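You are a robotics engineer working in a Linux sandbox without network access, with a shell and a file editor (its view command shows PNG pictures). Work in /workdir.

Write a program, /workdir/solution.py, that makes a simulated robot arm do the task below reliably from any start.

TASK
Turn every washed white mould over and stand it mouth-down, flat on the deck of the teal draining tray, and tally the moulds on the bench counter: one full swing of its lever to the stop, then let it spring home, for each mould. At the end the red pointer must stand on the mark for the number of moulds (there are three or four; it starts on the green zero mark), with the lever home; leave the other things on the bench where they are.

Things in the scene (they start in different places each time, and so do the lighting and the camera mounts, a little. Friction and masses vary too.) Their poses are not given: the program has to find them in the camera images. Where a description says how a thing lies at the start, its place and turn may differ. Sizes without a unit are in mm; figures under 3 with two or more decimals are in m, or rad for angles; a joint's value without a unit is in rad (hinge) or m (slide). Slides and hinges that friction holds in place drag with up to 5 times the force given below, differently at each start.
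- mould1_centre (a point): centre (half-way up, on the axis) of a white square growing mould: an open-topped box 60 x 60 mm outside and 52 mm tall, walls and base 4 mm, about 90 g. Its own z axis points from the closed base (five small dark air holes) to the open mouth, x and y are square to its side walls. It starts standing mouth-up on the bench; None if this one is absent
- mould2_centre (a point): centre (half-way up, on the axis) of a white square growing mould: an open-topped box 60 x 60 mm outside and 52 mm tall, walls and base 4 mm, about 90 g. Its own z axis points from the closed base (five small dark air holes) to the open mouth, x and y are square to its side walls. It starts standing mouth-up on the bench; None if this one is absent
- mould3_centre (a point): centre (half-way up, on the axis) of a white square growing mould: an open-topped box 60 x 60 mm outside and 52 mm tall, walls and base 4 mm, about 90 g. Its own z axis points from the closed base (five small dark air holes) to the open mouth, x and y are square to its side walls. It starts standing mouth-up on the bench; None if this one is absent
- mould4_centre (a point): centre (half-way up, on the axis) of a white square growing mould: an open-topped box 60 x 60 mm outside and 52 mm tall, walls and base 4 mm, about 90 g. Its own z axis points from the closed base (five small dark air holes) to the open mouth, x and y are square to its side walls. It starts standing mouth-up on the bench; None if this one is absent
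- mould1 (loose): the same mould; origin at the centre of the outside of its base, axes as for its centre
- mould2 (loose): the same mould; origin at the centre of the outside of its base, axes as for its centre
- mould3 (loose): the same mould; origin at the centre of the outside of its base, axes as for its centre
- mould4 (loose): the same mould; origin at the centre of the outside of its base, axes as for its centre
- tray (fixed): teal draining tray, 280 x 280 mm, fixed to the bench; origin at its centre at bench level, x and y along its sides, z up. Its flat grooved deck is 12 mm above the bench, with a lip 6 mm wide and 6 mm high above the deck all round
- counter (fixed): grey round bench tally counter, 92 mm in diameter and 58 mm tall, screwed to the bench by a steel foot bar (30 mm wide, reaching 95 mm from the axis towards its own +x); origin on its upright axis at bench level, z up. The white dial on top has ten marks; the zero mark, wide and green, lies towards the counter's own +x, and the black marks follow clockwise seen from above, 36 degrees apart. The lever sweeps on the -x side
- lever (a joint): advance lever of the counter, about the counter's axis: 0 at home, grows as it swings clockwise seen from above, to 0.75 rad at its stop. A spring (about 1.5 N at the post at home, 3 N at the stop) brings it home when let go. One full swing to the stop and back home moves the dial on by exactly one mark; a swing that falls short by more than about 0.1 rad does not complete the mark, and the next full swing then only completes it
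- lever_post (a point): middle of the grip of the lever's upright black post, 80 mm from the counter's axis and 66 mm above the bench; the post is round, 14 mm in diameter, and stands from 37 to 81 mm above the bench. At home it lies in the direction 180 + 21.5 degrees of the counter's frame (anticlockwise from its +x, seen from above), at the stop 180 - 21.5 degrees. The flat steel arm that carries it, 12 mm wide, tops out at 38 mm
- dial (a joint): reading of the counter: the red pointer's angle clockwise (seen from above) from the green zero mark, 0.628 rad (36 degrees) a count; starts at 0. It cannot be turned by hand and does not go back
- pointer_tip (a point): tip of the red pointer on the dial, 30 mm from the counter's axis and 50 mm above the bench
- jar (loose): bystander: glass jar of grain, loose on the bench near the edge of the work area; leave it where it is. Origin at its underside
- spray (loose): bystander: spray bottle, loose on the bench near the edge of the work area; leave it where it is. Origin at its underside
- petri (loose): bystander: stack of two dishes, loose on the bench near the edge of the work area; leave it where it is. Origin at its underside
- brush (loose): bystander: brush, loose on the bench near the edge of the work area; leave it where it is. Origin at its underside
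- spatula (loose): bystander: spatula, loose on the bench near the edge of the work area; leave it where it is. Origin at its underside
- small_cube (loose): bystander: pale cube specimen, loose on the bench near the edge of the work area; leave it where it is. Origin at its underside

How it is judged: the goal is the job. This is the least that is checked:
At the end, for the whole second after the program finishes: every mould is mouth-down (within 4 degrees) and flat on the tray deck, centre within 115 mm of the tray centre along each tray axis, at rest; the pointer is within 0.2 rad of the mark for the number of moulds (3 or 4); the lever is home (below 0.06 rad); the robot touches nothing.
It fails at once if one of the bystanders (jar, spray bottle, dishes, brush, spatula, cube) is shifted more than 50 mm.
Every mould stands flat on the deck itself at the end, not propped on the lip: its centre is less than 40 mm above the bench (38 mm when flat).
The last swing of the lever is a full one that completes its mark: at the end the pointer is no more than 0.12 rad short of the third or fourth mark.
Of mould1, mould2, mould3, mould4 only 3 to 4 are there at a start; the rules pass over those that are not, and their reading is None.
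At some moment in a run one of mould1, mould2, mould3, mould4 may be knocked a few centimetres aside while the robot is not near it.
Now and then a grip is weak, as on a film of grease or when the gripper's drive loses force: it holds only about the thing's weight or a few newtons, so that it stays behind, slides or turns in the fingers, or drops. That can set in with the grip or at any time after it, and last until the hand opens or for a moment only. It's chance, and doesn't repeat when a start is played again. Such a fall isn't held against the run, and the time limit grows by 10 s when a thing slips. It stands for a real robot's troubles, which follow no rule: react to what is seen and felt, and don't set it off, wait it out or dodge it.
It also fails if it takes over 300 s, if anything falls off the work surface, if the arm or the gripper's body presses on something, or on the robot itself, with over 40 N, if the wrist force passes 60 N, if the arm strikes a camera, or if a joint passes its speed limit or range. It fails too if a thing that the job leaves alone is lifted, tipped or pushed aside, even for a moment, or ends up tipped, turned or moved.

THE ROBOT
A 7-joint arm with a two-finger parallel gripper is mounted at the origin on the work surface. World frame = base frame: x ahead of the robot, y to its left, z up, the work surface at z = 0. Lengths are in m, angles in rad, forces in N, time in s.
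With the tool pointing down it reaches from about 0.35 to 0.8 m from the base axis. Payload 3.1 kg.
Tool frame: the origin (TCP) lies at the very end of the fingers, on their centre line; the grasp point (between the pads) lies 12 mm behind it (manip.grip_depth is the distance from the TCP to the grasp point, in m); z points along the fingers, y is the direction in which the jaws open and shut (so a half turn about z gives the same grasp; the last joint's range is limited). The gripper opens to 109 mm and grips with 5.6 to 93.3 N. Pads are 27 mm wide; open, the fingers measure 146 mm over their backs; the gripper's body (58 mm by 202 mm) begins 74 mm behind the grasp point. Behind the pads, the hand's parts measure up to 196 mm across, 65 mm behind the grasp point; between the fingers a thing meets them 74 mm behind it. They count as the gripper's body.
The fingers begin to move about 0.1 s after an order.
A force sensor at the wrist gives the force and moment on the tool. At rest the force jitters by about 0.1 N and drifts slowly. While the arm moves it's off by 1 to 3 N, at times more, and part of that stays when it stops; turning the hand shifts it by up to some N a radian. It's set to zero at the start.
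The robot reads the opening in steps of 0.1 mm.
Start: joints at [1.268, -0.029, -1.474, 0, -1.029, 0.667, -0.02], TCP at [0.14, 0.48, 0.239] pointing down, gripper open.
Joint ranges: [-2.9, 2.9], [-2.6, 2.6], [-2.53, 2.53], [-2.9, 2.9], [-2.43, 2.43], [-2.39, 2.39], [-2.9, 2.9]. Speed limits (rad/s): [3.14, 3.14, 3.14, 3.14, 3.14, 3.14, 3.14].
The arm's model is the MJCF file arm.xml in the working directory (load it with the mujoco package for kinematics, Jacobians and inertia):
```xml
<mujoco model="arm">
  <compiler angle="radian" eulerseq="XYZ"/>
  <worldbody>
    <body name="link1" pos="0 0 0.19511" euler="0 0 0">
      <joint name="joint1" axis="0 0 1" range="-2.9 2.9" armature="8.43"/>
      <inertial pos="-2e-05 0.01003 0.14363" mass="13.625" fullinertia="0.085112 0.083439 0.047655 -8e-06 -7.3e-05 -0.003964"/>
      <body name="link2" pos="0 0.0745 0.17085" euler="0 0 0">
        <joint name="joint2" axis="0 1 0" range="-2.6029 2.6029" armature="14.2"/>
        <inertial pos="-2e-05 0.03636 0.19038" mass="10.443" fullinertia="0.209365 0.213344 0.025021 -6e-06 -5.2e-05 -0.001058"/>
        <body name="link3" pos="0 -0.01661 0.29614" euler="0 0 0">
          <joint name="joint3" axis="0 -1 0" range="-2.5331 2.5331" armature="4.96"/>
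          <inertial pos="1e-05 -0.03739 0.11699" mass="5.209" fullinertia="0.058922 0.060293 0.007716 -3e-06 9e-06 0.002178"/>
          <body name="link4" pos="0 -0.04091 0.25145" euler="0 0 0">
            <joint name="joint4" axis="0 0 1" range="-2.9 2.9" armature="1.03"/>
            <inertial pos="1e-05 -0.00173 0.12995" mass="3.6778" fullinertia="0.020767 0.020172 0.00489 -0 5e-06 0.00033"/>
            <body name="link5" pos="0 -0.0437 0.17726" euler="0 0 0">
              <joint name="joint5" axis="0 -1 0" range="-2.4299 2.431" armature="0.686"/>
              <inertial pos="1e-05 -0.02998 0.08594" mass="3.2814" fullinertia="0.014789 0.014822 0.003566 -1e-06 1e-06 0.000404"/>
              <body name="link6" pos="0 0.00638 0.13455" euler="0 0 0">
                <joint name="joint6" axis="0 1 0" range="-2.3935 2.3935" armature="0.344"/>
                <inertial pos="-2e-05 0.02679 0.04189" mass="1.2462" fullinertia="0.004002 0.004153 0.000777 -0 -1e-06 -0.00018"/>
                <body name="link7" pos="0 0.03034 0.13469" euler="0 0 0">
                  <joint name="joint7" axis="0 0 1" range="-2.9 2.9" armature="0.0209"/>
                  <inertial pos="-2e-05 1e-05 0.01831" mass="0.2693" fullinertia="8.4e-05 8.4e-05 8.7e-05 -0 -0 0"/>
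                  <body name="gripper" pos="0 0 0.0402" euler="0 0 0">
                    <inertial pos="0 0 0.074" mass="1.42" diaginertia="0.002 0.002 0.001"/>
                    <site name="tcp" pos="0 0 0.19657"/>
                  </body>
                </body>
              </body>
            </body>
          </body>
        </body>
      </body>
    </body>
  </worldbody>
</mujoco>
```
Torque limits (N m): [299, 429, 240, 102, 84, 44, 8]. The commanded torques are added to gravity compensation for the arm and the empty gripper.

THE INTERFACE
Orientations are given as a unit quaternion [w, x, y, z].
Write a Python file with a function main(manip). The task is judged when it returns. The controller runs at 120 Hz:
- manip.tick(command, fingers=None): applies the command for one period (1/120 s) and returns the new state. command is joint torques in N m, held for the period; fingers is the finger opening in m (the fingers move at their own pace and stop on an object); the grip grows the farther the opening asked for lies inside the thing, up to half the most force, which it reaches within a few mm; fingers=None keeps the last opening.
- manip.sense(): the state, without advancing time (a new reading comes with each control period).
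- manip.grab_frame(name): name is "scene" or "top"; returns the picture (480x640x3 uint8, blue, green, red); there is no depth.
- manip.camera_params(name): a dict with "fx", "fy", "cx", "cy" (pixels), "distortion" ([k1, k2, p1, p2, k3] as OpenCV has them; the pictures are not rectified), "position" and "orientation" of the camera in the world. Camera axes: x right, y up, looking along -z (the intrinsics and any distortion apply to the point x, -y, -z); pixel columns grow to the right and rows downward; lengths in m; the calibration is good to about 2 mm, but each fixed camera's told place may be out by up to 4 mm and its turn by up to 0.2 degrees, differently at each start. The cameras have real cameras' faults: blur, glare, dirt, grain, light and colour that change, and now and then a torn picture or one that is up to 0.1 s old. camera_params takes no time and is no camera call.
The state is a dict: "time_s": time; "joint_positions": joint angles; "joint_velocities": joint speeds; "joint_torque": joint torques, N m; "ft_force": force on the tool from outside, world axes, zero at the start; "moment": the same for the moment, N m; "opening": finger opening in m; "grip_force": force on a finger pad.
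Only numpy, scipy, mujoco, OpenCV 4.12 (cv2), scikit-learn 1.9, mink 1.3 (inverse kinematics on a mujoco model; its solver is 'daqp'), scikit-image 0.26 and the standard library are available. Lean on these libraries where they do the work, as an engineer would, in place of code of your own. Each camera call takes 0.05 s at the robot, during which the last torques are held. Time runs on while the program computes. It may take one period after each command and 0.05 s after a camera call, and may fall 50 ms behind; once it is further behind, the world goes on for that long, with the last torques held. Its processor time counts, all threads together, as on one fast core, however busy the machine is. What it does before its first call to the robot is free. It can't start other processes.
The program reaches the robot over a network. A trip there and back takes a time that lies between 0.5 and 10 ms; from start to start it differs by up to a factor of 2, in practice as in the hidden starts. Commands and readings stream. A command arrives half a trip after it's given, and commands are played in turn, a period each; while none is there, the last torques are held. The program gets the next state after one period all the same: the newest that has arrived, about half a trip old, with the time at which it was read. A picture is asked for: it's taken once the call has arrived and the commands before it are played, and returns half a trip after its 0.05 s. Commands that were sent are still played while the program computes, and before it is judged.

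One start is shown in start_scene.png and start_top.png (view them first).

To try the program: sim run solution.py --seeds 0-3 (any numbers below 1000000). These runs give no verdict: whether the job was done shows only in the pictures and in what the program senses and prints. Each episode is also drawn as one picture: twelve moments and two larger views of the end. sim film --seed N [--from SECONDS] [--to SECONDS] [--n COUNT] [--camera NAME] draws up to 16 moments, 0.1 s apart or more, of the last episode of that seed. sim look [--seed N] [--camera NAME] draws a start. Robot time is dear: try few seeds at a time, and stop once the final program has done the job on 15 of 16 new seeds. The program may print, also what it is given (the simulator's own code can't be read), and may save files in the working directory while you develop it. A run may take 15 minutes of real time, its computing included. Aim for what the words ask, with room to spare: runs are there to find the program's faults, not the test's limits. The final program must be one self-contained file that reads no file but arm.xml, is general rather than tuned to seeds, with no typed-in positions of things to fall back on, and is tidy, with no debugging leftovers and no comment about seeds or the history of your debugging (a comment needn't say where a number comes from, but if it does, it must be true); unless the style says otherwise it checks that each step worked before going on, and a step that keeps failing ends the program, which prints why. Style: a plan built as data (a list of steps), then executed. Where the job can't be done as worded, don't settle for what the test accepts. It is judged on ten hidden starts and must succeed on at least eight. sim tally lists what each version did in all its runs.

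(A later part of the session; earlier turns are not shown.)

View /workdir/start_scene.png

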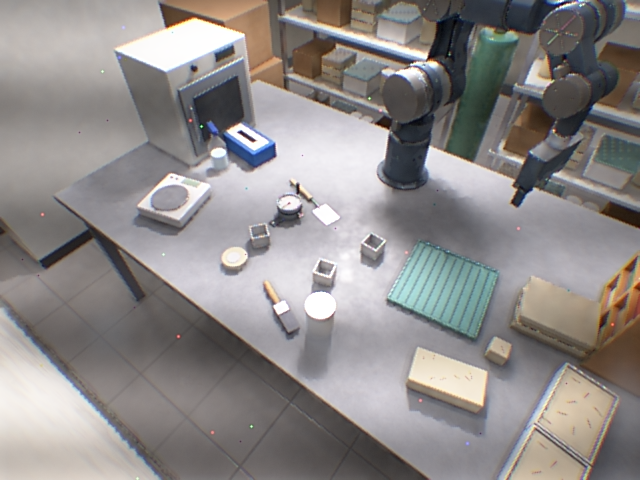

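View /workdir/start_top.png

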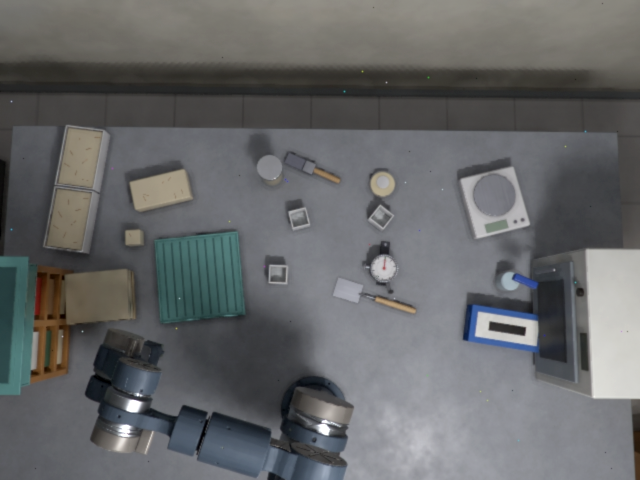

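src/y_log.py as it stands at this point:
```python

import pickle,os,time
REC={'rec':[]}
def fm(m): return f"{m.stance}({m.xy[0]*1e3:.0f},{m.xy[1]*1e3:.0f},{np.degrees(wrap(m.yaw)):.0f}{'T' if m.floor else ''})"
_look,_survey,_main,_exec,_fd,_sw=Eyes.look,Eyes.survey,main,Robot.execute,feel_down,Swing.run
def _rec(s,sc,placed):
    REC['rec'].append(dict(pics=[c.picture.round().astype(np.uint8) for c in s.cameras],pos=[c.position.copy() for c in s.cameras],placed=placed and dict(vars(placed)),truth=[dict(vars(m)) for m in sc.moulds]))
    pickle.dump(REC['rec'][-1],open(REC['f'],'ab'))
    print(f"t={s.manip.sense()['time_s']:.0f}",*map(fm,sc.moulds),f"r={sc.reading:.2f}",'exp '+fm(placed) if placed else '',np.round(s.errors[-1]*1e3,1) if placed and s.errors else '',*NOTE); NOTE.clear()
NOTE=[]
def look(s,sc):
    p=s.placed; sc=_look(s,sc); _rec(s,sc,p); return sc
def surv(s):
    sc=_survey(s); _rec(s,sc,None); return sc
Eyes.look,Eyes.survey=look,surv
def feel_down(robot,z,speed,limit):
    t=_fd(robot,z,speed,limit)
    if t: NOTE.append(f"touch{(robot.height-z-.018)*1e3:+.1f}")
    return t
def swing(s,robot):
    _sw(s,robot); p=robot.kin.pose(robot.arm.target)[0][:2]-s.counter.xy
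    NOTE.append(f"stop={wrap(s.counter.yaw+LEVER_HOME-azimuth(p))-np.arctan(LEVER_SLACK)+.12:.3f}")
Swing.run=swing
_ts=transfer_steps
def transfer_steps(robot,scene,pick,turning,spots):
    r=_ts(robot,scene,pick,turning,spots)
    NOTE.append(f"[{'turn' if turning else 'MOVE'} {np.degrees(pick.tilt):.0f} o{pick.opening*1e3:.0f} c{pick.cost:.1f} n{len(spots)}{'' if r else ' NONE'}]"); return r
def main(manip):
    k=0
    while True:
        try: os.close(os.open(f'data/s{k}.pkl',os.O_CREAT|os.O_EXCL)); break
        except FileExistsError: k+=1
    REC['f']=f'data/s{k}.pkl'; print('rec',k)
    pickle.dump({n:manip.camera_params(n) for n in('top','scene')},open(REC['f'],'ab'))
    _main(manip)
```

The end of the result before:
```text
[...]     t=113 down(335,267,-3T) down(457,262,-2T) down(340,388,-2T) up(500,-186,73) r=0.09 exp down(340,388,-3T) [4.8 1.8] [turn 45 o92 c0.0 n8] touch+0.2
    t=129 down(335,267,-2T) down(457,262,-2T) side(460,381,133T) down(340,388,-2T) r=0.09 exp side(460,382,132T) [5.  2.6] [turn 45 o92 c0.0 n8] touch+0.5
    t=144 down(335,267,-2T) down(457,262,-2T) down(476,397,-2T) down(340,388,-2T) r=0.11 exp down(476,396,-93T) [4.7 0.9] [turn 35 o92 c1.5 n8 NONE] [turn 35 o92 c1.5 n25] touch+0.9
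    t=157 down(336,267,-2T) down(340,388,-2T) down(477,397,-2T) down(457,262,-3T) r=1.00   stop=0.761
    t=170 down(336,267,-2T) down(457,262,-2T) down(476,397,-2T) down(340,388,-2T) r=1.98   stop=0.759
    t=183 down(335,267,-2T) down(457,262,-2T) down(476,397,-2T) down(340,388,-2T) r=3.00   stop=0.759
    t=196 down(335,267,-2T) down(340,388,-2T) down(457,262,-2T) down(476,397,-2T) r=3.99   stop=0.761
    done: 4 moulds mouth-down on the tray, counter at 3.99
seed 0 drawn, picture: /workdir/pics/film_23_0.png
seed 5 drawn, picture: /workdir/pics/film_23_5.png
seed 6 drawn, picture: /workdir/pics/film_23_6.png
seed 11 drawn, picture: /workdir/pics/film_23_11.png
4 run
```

```bash
cd /workdir; wc -l src/*; sim film --seed 0 --from 69 --to 81 --n 16
```

View /workdir/pics/film_23_0.png

View /workdir/pics/part_1_1.png

```text
  153 src/a_head.py
  362 src/b_vision.py
  148 src/c_arm.py
  137 src/d_steps.py
  187 src/e_plan.py
   70 src/f_main.py
   27 src/x_eyes_blind.py
   35 src/y_log.py
    6 src/z_trace.py
 1125 total
picture: /workdir/pics/part_2_0.png
```

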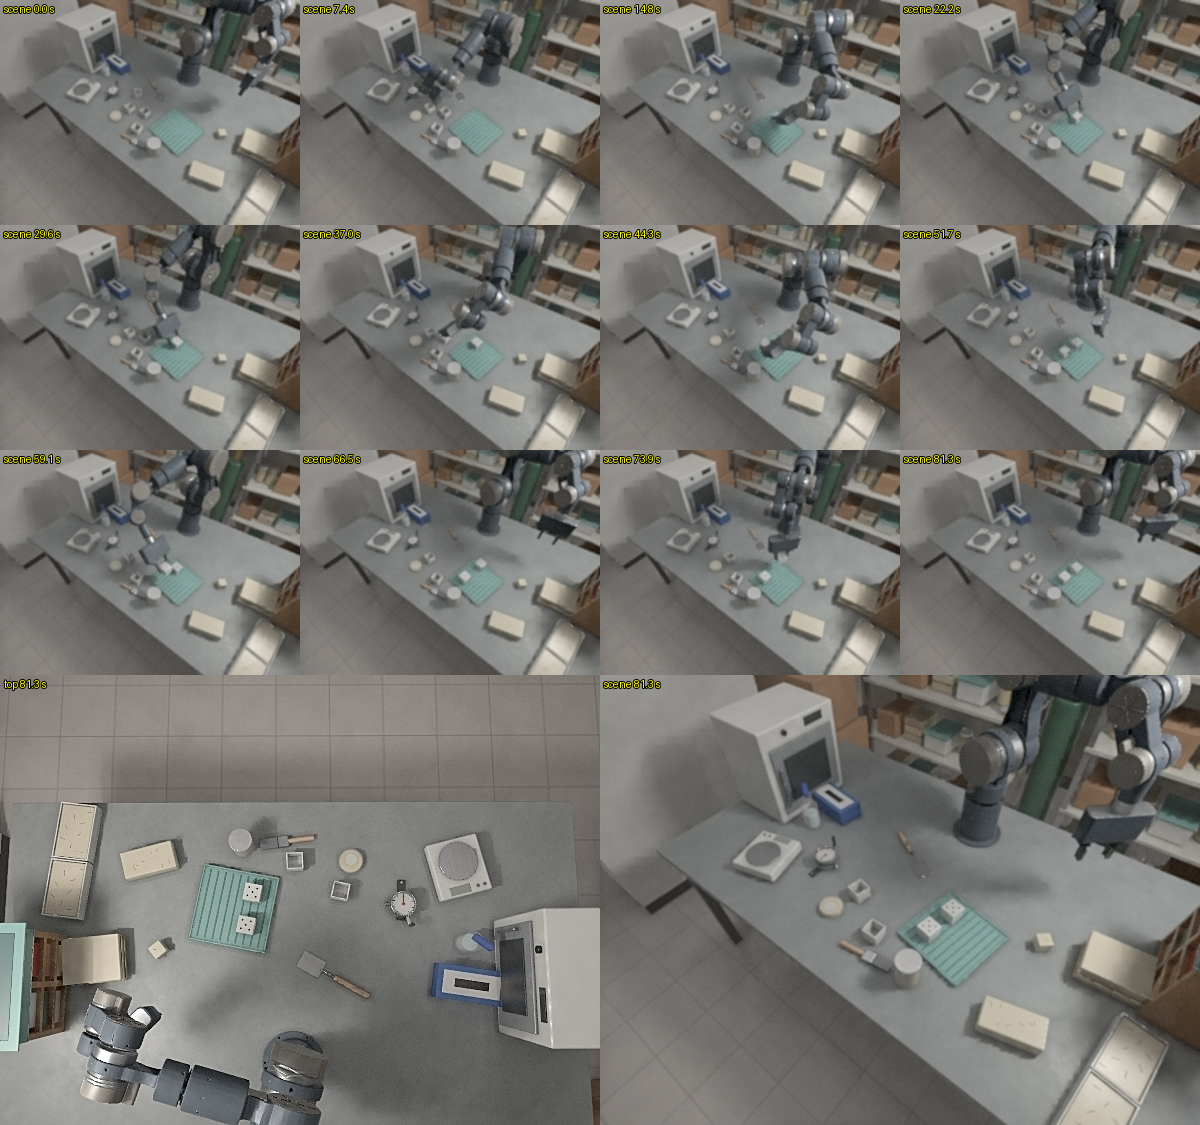

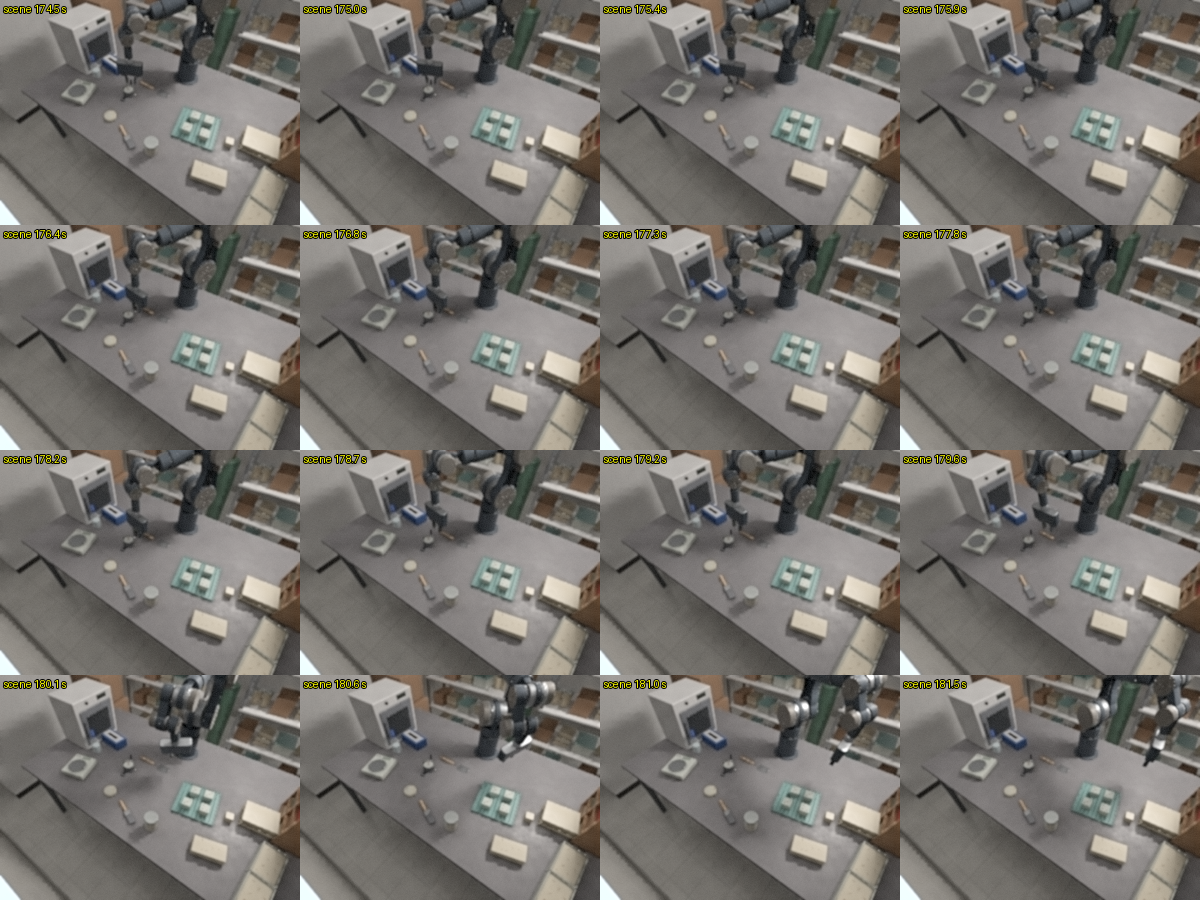

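```bash
cd /workdir; cat > ev.py <<'E'
import pickle,sys,types
exec(open('solution.py').read())
np.set_printoptions(precision=2,suppress=True,linewidth=220)
def loadall(k):
    f=open(f'data/s{k}.pkl','rb');o=[]
    try:
        while True:o.append(pickle.load(f))
    except EOFError: return o
for k in sys.argv[1:]:
    par,*recs=loadall(k);cur=[recs[0]]
    e=Eyes(types.SimpleNamespace(camera_params=lambda n:par[n],grab_frame=lambda n:cur[0]['pics'][n=='scene']))
    sc=e.survey();print('rec',k)
    for r in recs[1:10]:
        cur[0]=r;e.snap(3)
        for c,p in zip(e.cameras,r['pos']):c.position=p.copy()
        (rim,face),yaws=square_maps(e.cameras[0],.06);score=np.maximum(rim,face-e.lookalikes);P=peaks(score,e.count+1)
        s=''
        for t in r['truth']:
            m=Mould(**t);p=tuple(np.round((m.xy-GRID_ORIGIN)/CELL).astype(int));w=np.s_[p[0]-3:p[0]+4,p[1]-3:p[1]+4]
            d=fit_mould(e.cameras,replace(m,stance='down'))[0]
            s+=f" |{m.stance[0]} {score[w].max():.2f} r{rim[w].max():.2f}"
            if m.stance!='up': s+=' h'+str(np.array([top_face(c,d).holes() for c in e.cameras]))
            if m.stance=='side':
                o=[]
                for a in range(4):
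                    l,f=fit_mould(e.cameras,replace(m,yaw=m.yaw+a*QUARTER));o.append((3*f,mouth_evidence(e.cameras[1],l)))
                o=np.array(o);s+=f' fit{o[0,0]-o[1,0]:.2f} ev{o[:,1]}'
        print(f'  false {score[P[-1]]:.2f}',GRID[P[-1]],s)
E
python ev.py 2 3 4 5 6 7; sim film --seed 6 --from 80 --to 91 --n 16
```

View /workdir/pics/part_3_6.png

```text
rec 2
  false 0.61 [0.32 0.62]  |u 0.99 r0.99 |s 0.99 r-0.39 h[-0.08  0.  ] fit1.05 ev[ 0.   -0.25  0.    0.25] |u 0.97 r0.97 |u 0.86 r0.85
  false 0.65 [0.2  0.54]  |u 0.99 r0.99 |d 0.99 r-0.05 h[0.98 0.99] |u 0.93 r0.93 |u 0.88 r0.88
  false 0.60 [0.32 0.62]  |s 1.00 r-0.50 h[-0.11 -0.02] fit0.58 ev[ 0.   -0.21  0.    0.21] |d 0.99 r-0.02 h[0.98 0.99] |u 0.92 r0.92 |u 0.87 r0.87
  false 0.64 [0.2  0.54]  |d 1.00 r-0.10 h[0.98 0.96] |d 0.99 r-0.05 h[0.98 0.99] |u 0.92 r0.92 |u 0.88 r0.88
  false 0.64 [0.2  0.54]  |d 1.00 r-0.09 h[0.98 0.95] |s 1.00 r-0.53 h[-0.12 -0.14] fit0.54 ev[ 0.   -0.25  0.   -0.04] |d 0.99 r-0.04 h[0.98 0.99] |u 0.87 r0.87
  false 0.69 [0.33 0.38]  |d 1.00 r-0.10 h[0.97 0.92] |d 1.00 r-0.09 h[0.99 0.99] |d 0.99 r-0.02 h[0.98 0.99] |u 0.87 r0.87
  false 0.65 [0.2  0.54]  |d 1.00 r-0.09 h[0.98 0.96] |s 1.00 r-0.46 h[-0.17 -0.01] fit0.66 ev[ 0.25  0.02 -0.31 -0.02] |d 0.99 r-0.07 h[0.99 0.99] |d 0.99 r-0.06 h[0.98 0.99]
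  false 0.64 [0.2  0.54]  |d 1.00 r-0.09 h[0.98 0.96] |d 1.00 r-0.10 h[0.96 0.97] |d 1.00 r-0.09 h[0.99 0.98] |d 0.99 r-0.02 h[0.98 0.99]
  false 0.60 [0.32 0.62]  |d 1.00 r-0.10 h[0.98 0.92] |d 0.99 r-0.10 h[0.97 0.98] |d 0.99 r-0.09 h[0.99 0.98] |d 0.99 r-0.05 h[0.98 0.99]
rec 3
  false 0.52 [ 0.54 -0.12]  |u 0.99 r0.99 |u 0.93 r0.93 |s 0.96 r-0.34 h[-0.01 -0.01] fit0.28 ev[ 0.28 -0.08 -0.48  0.08]
  false 0.52 [ 0.54 -0.12]  |u 0.99 r0.99 |d 0.95 r-0.15 h[0.78 0.8 ] |u 0.95 r0.95
  false 0.67 [0.47 0.17]  |s 0.97 r-0.42 h[-0.08 -0.  ] fit0.31 ev[ 0.21 -0.2  -0.21  0.2 ] |u 0.95 r0.95 |d 0.96 r-0.15 h[0.77 0.81]
  false 0.50 [0.47 0.17]  |d 0.96 r-0.16 h[0.81 0.8 ] |d 0.96 r-0.14 h[0.84 0.8 ] |u 0.95 r0.95
  false 0.68 [0.47 0.17]  |d 0.97 r-0.18 h[0.78 0.82] |s 0.96 r-0.41 h[-0.01 -0.01] fit0.27 ev[ 0.24  0.28 -0.39 -0.28] |d 0.95 r-0.14 h[0.83 0.82]
  false 0.67 [0.47 0.17]  |d 0.96 r-0.15 h[0.77 0.8 ] |d 0.95 r-0.15 h[0.85 0.73] |d 0.95 r-0.11 h[0.82 0.8 ]
  false 0.68 [0.47 0.17]  |d 0.97 r-0.20 h[0.8  0.83] |d 0.96 r-0.19 h[0.89 0.74] |d 0.96 r-0.16 h[0.84 0.82]
  false 0.67 [0.47 0.17]  |d 0.97 r-0.17 h[0.78 0.81] |d 0.96 r-0.17 h[0.87 0.74] |d 0.95 r-0.13 h[0.83 0.8 ]
  false 0.68 [0.47 0.17]  |d 0.97 r-0.23 h[0.82 0.81] |d 0.97 r-0.20 h[0.89 0.74] |d 0.97 r-0.18 h[0.86 0.81]
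rec 4
  false 0.75 [0.77 0.02]  |u 1.00 r1.00 |s 1.00 r-0.52 h[-0.12 -0.03] fit0.55 ev[ 0.08 -0.29 -0.08  0.29] |u 0.99 r0.99 |u 0.99 r0.99
  false 0.75 [0.77 0.02]  |u 0.99 r0.99 |d 0.99 r-0.11 h[0.96 0.95] |u 0.99 r0.99 |u 0.98 r0.98
  false 0.75 [0.77 0.02]  |d 0.99 r-0.11 h[0.96 0.93] |u 0.99 r0.99 |u 0.99 r0.99 |s 0.93 r-0.30 h[-0.1   0.04] fit0.68 ev[ 0.3 -0.1 -0.3  0.1]
  false 0.75 [0.77 0.02]  |d 1.00 r-0.08 h[0.97 0.81] |u 1.00 r1.00 |u 0.99 r0.99 |d 0.94 r-0.16 h[0.84 0.89]
rec 5
  false 0.62 [0.46 0.13]  |u 1.00 r1.00 |u 1.00 r1.00 |s 1.00 r-0.45 h[-0.12 -0.02] fit0.54 ev[ 0.19 -0.23 -0.25  0.23] |u 0.94 r0.94
  false 0.62 [0.46 0.13]  |u 1.00 r1.00 |u 1.00 r1.00 |d 0.99 r-0.14 h[0.96 0.94] |u 0.95 r0.95
  false 0.62 [0.46 0.13]  |u 1.00 r1.00 |d 0.99 r-0.13 h[0.96 0.95] |s 0.99 r-0.63 h[-0.11  0.01] fit0.51 ev[ 0.54  0.24 -0.74 -0.24] |u 0.95 r0.95
  false 0.62 [0.46 0.13]  |d 1.00 r-0.12 h[0.96 0.88] |u 0.99 r0.99 |d 0.99 r-0.12 h[0.97 0.96] |u 0.94 r0.94
  false 0.60 [0.52 0.31]  |d 1.00 r-0.13 h[0.96 0.88] |s 1.00 r-0.45 h[-0.07 -0.01] fit0.63 ev[ 0.17  0.23 -0.17 -0.23] |u 0.99 r0.99 |d 0.99 r-0.13 h[0.96 0.96]
  false 0.51 [0.51 0.19]  |d 1.00 r-0.13 h[0.96 0.89] |d 1.00 r-0.14 h[0.96 0.94] |u 1.00 r1.00 |d 0.99 r-0.13 h[0.96 0.95]
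  false 0.65 [0.51 0.19]  |d 1.00 r-0.12 h[0.96 0.89] |d 1.00 r-0.13 h[0.96 0.93] |d 0.99 r-0.12 h[0.97 0.94] |s 0.99 r-0.63 h[-0.14 -0.  ] fit0.51 ev[ 0.45  0.26 -0.52 -0.26]
  false 0.65 [0.51 0.19]  |d 1.00 r-0.14 h[0.95 0.88] |d 1.00 r-0.14 h[0.95 0.94] |d 0.99 r-0.13 h[0.98 0.94] |d 0.99 r-0.14 h[0.96 0.95]
  false 0.65 [0.51 0.19]  |d 1.00 r-0.13 h[0.95 0.88] |d 1.00 r-0.14 h[0.95 0.93] |d 1.00 r-0.12 h[0.98 0.95] |d 0.99 r-0.13 h[0.96 0.95]
rec 6
  false 0.53 [ 0.53 -0.24]  |s 0.99 r-0.56 h[-0.09 -0.07] fit0.39 ev[ 0.21  0.34 -0.21 -0.34] |u 0.99 r0.99 |u 0.97 r0.97 |u 0.93 r0.93
  false 0.53 [ 0.59 -0.13]  |u 0.99 r0.99 |u 0.99 r0.99 |u 0.94 r0.94 |d 0.94 r-0.12 h[0.98 0.99]
  false 0.58 [0.2  0.54]  |u 0.98 r0.98 |d 0.97 r-0.14 h[0.92 0.98] |u 0.96 r0.96 |u 0.89 r0.89
  false 0.60 [0.2  0.54]  |s 1.00 r-0.49 h[-0.11 -0.11] fit0.57 ev[ 0.04 -0.03 -0.08  0.03] |d 0.98 r-0.15 h[0.95 0.99] |u 0.98 r0.98 |u 0.93 r0.93
  false 0.52 [ 0.53 -0.24]  |d 0.99 r-0.11 h[0.97 0.97] |d 0.97 r-0.15 h[0.94 0.98] |u 0.95 r0.95 |u 0.92 r0.92
  false 0.52 [ 0.53 -0.24]  |d 1.00 r-0.10 h[0.98 0.97] |d 0.99 r-0.13 h[0.96 0.99] |u 0.95 r0.95 |s 0.93 r-0.47 h[-0.12 -0.02] fit0.28 ev[ 0.74  0.   -0.74  0.  ]
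  false 0.59 [0.21 0.55]  |d 0.99 r-0.11 h[0.97 0.97] |d 0.97 r-0.15 h[0.93 0.98] |d 0.96 r-0.10 h[0.98 0.98] |u 0.89 r0.89
  false 0.54 [0.2  0.55]  |d 0.99 r-0.11 h[0.97 0.96] |d 0.99 r-0.14 h[0.96 0.99] |s 0.97 r-0.43 h[-0.11 -0.06] fit0.59 ev[ 0.3  -0.19 -0.3   0.19] |d 0.96 r-0.10 h[0.98 0.99]
  false 0.53 [0.29 0.42]  |d 0.99 r-0.13 h[0.97 0.96] |d 0.97 r-0.16 h[0.93 0.98] |d 0.96 r-0.08 h[0.96 0.99] |d 0.96 r-0.10 h[0.98 0.99]
rec 7
  false 0.71 [ 0.73 -0.04]  |u 1.00 r1.00 |s 0.99 r-0.57 h[-0.09 -0.  ] fit0.87 ev[ 0.29  0.5  -0.29 -0.5 ] |u 0.97 r0.97
  false 0.71 [ 0.73 -0.04]  |u 1.00 r1.00 |d 1.00 r-0.07 h[0.99 0.64] |u 0.97 r0.97
  false 0.71 [ 0.73 -0.04]  |u 1.00 r1.00 |d 1.00 r-0.07 h[0.99 0.62] |u 0.97 r0.97
  false 0.73 [ 0.73 -0.04]  |d 1.00 r-0.07 h[0.99 0.62] |s 0.99 r-0.48 h[-0.12 -0.03] fit0.56 ev[ 0.23  0.37 -0.23 -0.37] |u 0.98 r0.98
  false 0.73 [ 0.73 -0.04]  |d 1.00 r-0.07 h[0.99 0.62] |d 0.99 r0.13 h[0.98 1.  ] |u 0.98 r0.98
  false 0.52 [0.19 0.53]  |d 1.00 r-0.07 h[0.99 0.62] |s 1.00 r-0.54 h[-0.11  0.01] fit0.52 ev[ 0.26 -0.28 -0.26  0.28] |d 0.99 r0.10 h[0.98 1.  ]
  false 0.51 [0.62 0.22]  |d 1.00 r-0.06 h[0.99 0.63] |d 1.00 r-0.08 h[0.99 0.96] |d 0.99 r0.13 h[0.98 1.  ]
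  false 0.59 [0.18 0.58]  |d 1.00 r-0.07 h[0.99 0.63] |d 1.00 r-0.08 h[0.99 0.96] |d 0.99 r0.14 h[0.98 1.  ]
  false 0.59 [0.18 0.58]  |d 1.00 r-0.07 h[0.99 0.61] |d 1.00 r-0.08 h[0.99 0.96] |d 0.99 r0.11 h[0.98 1.  ]
picture: /workdir/pics/part_3_6.png
```

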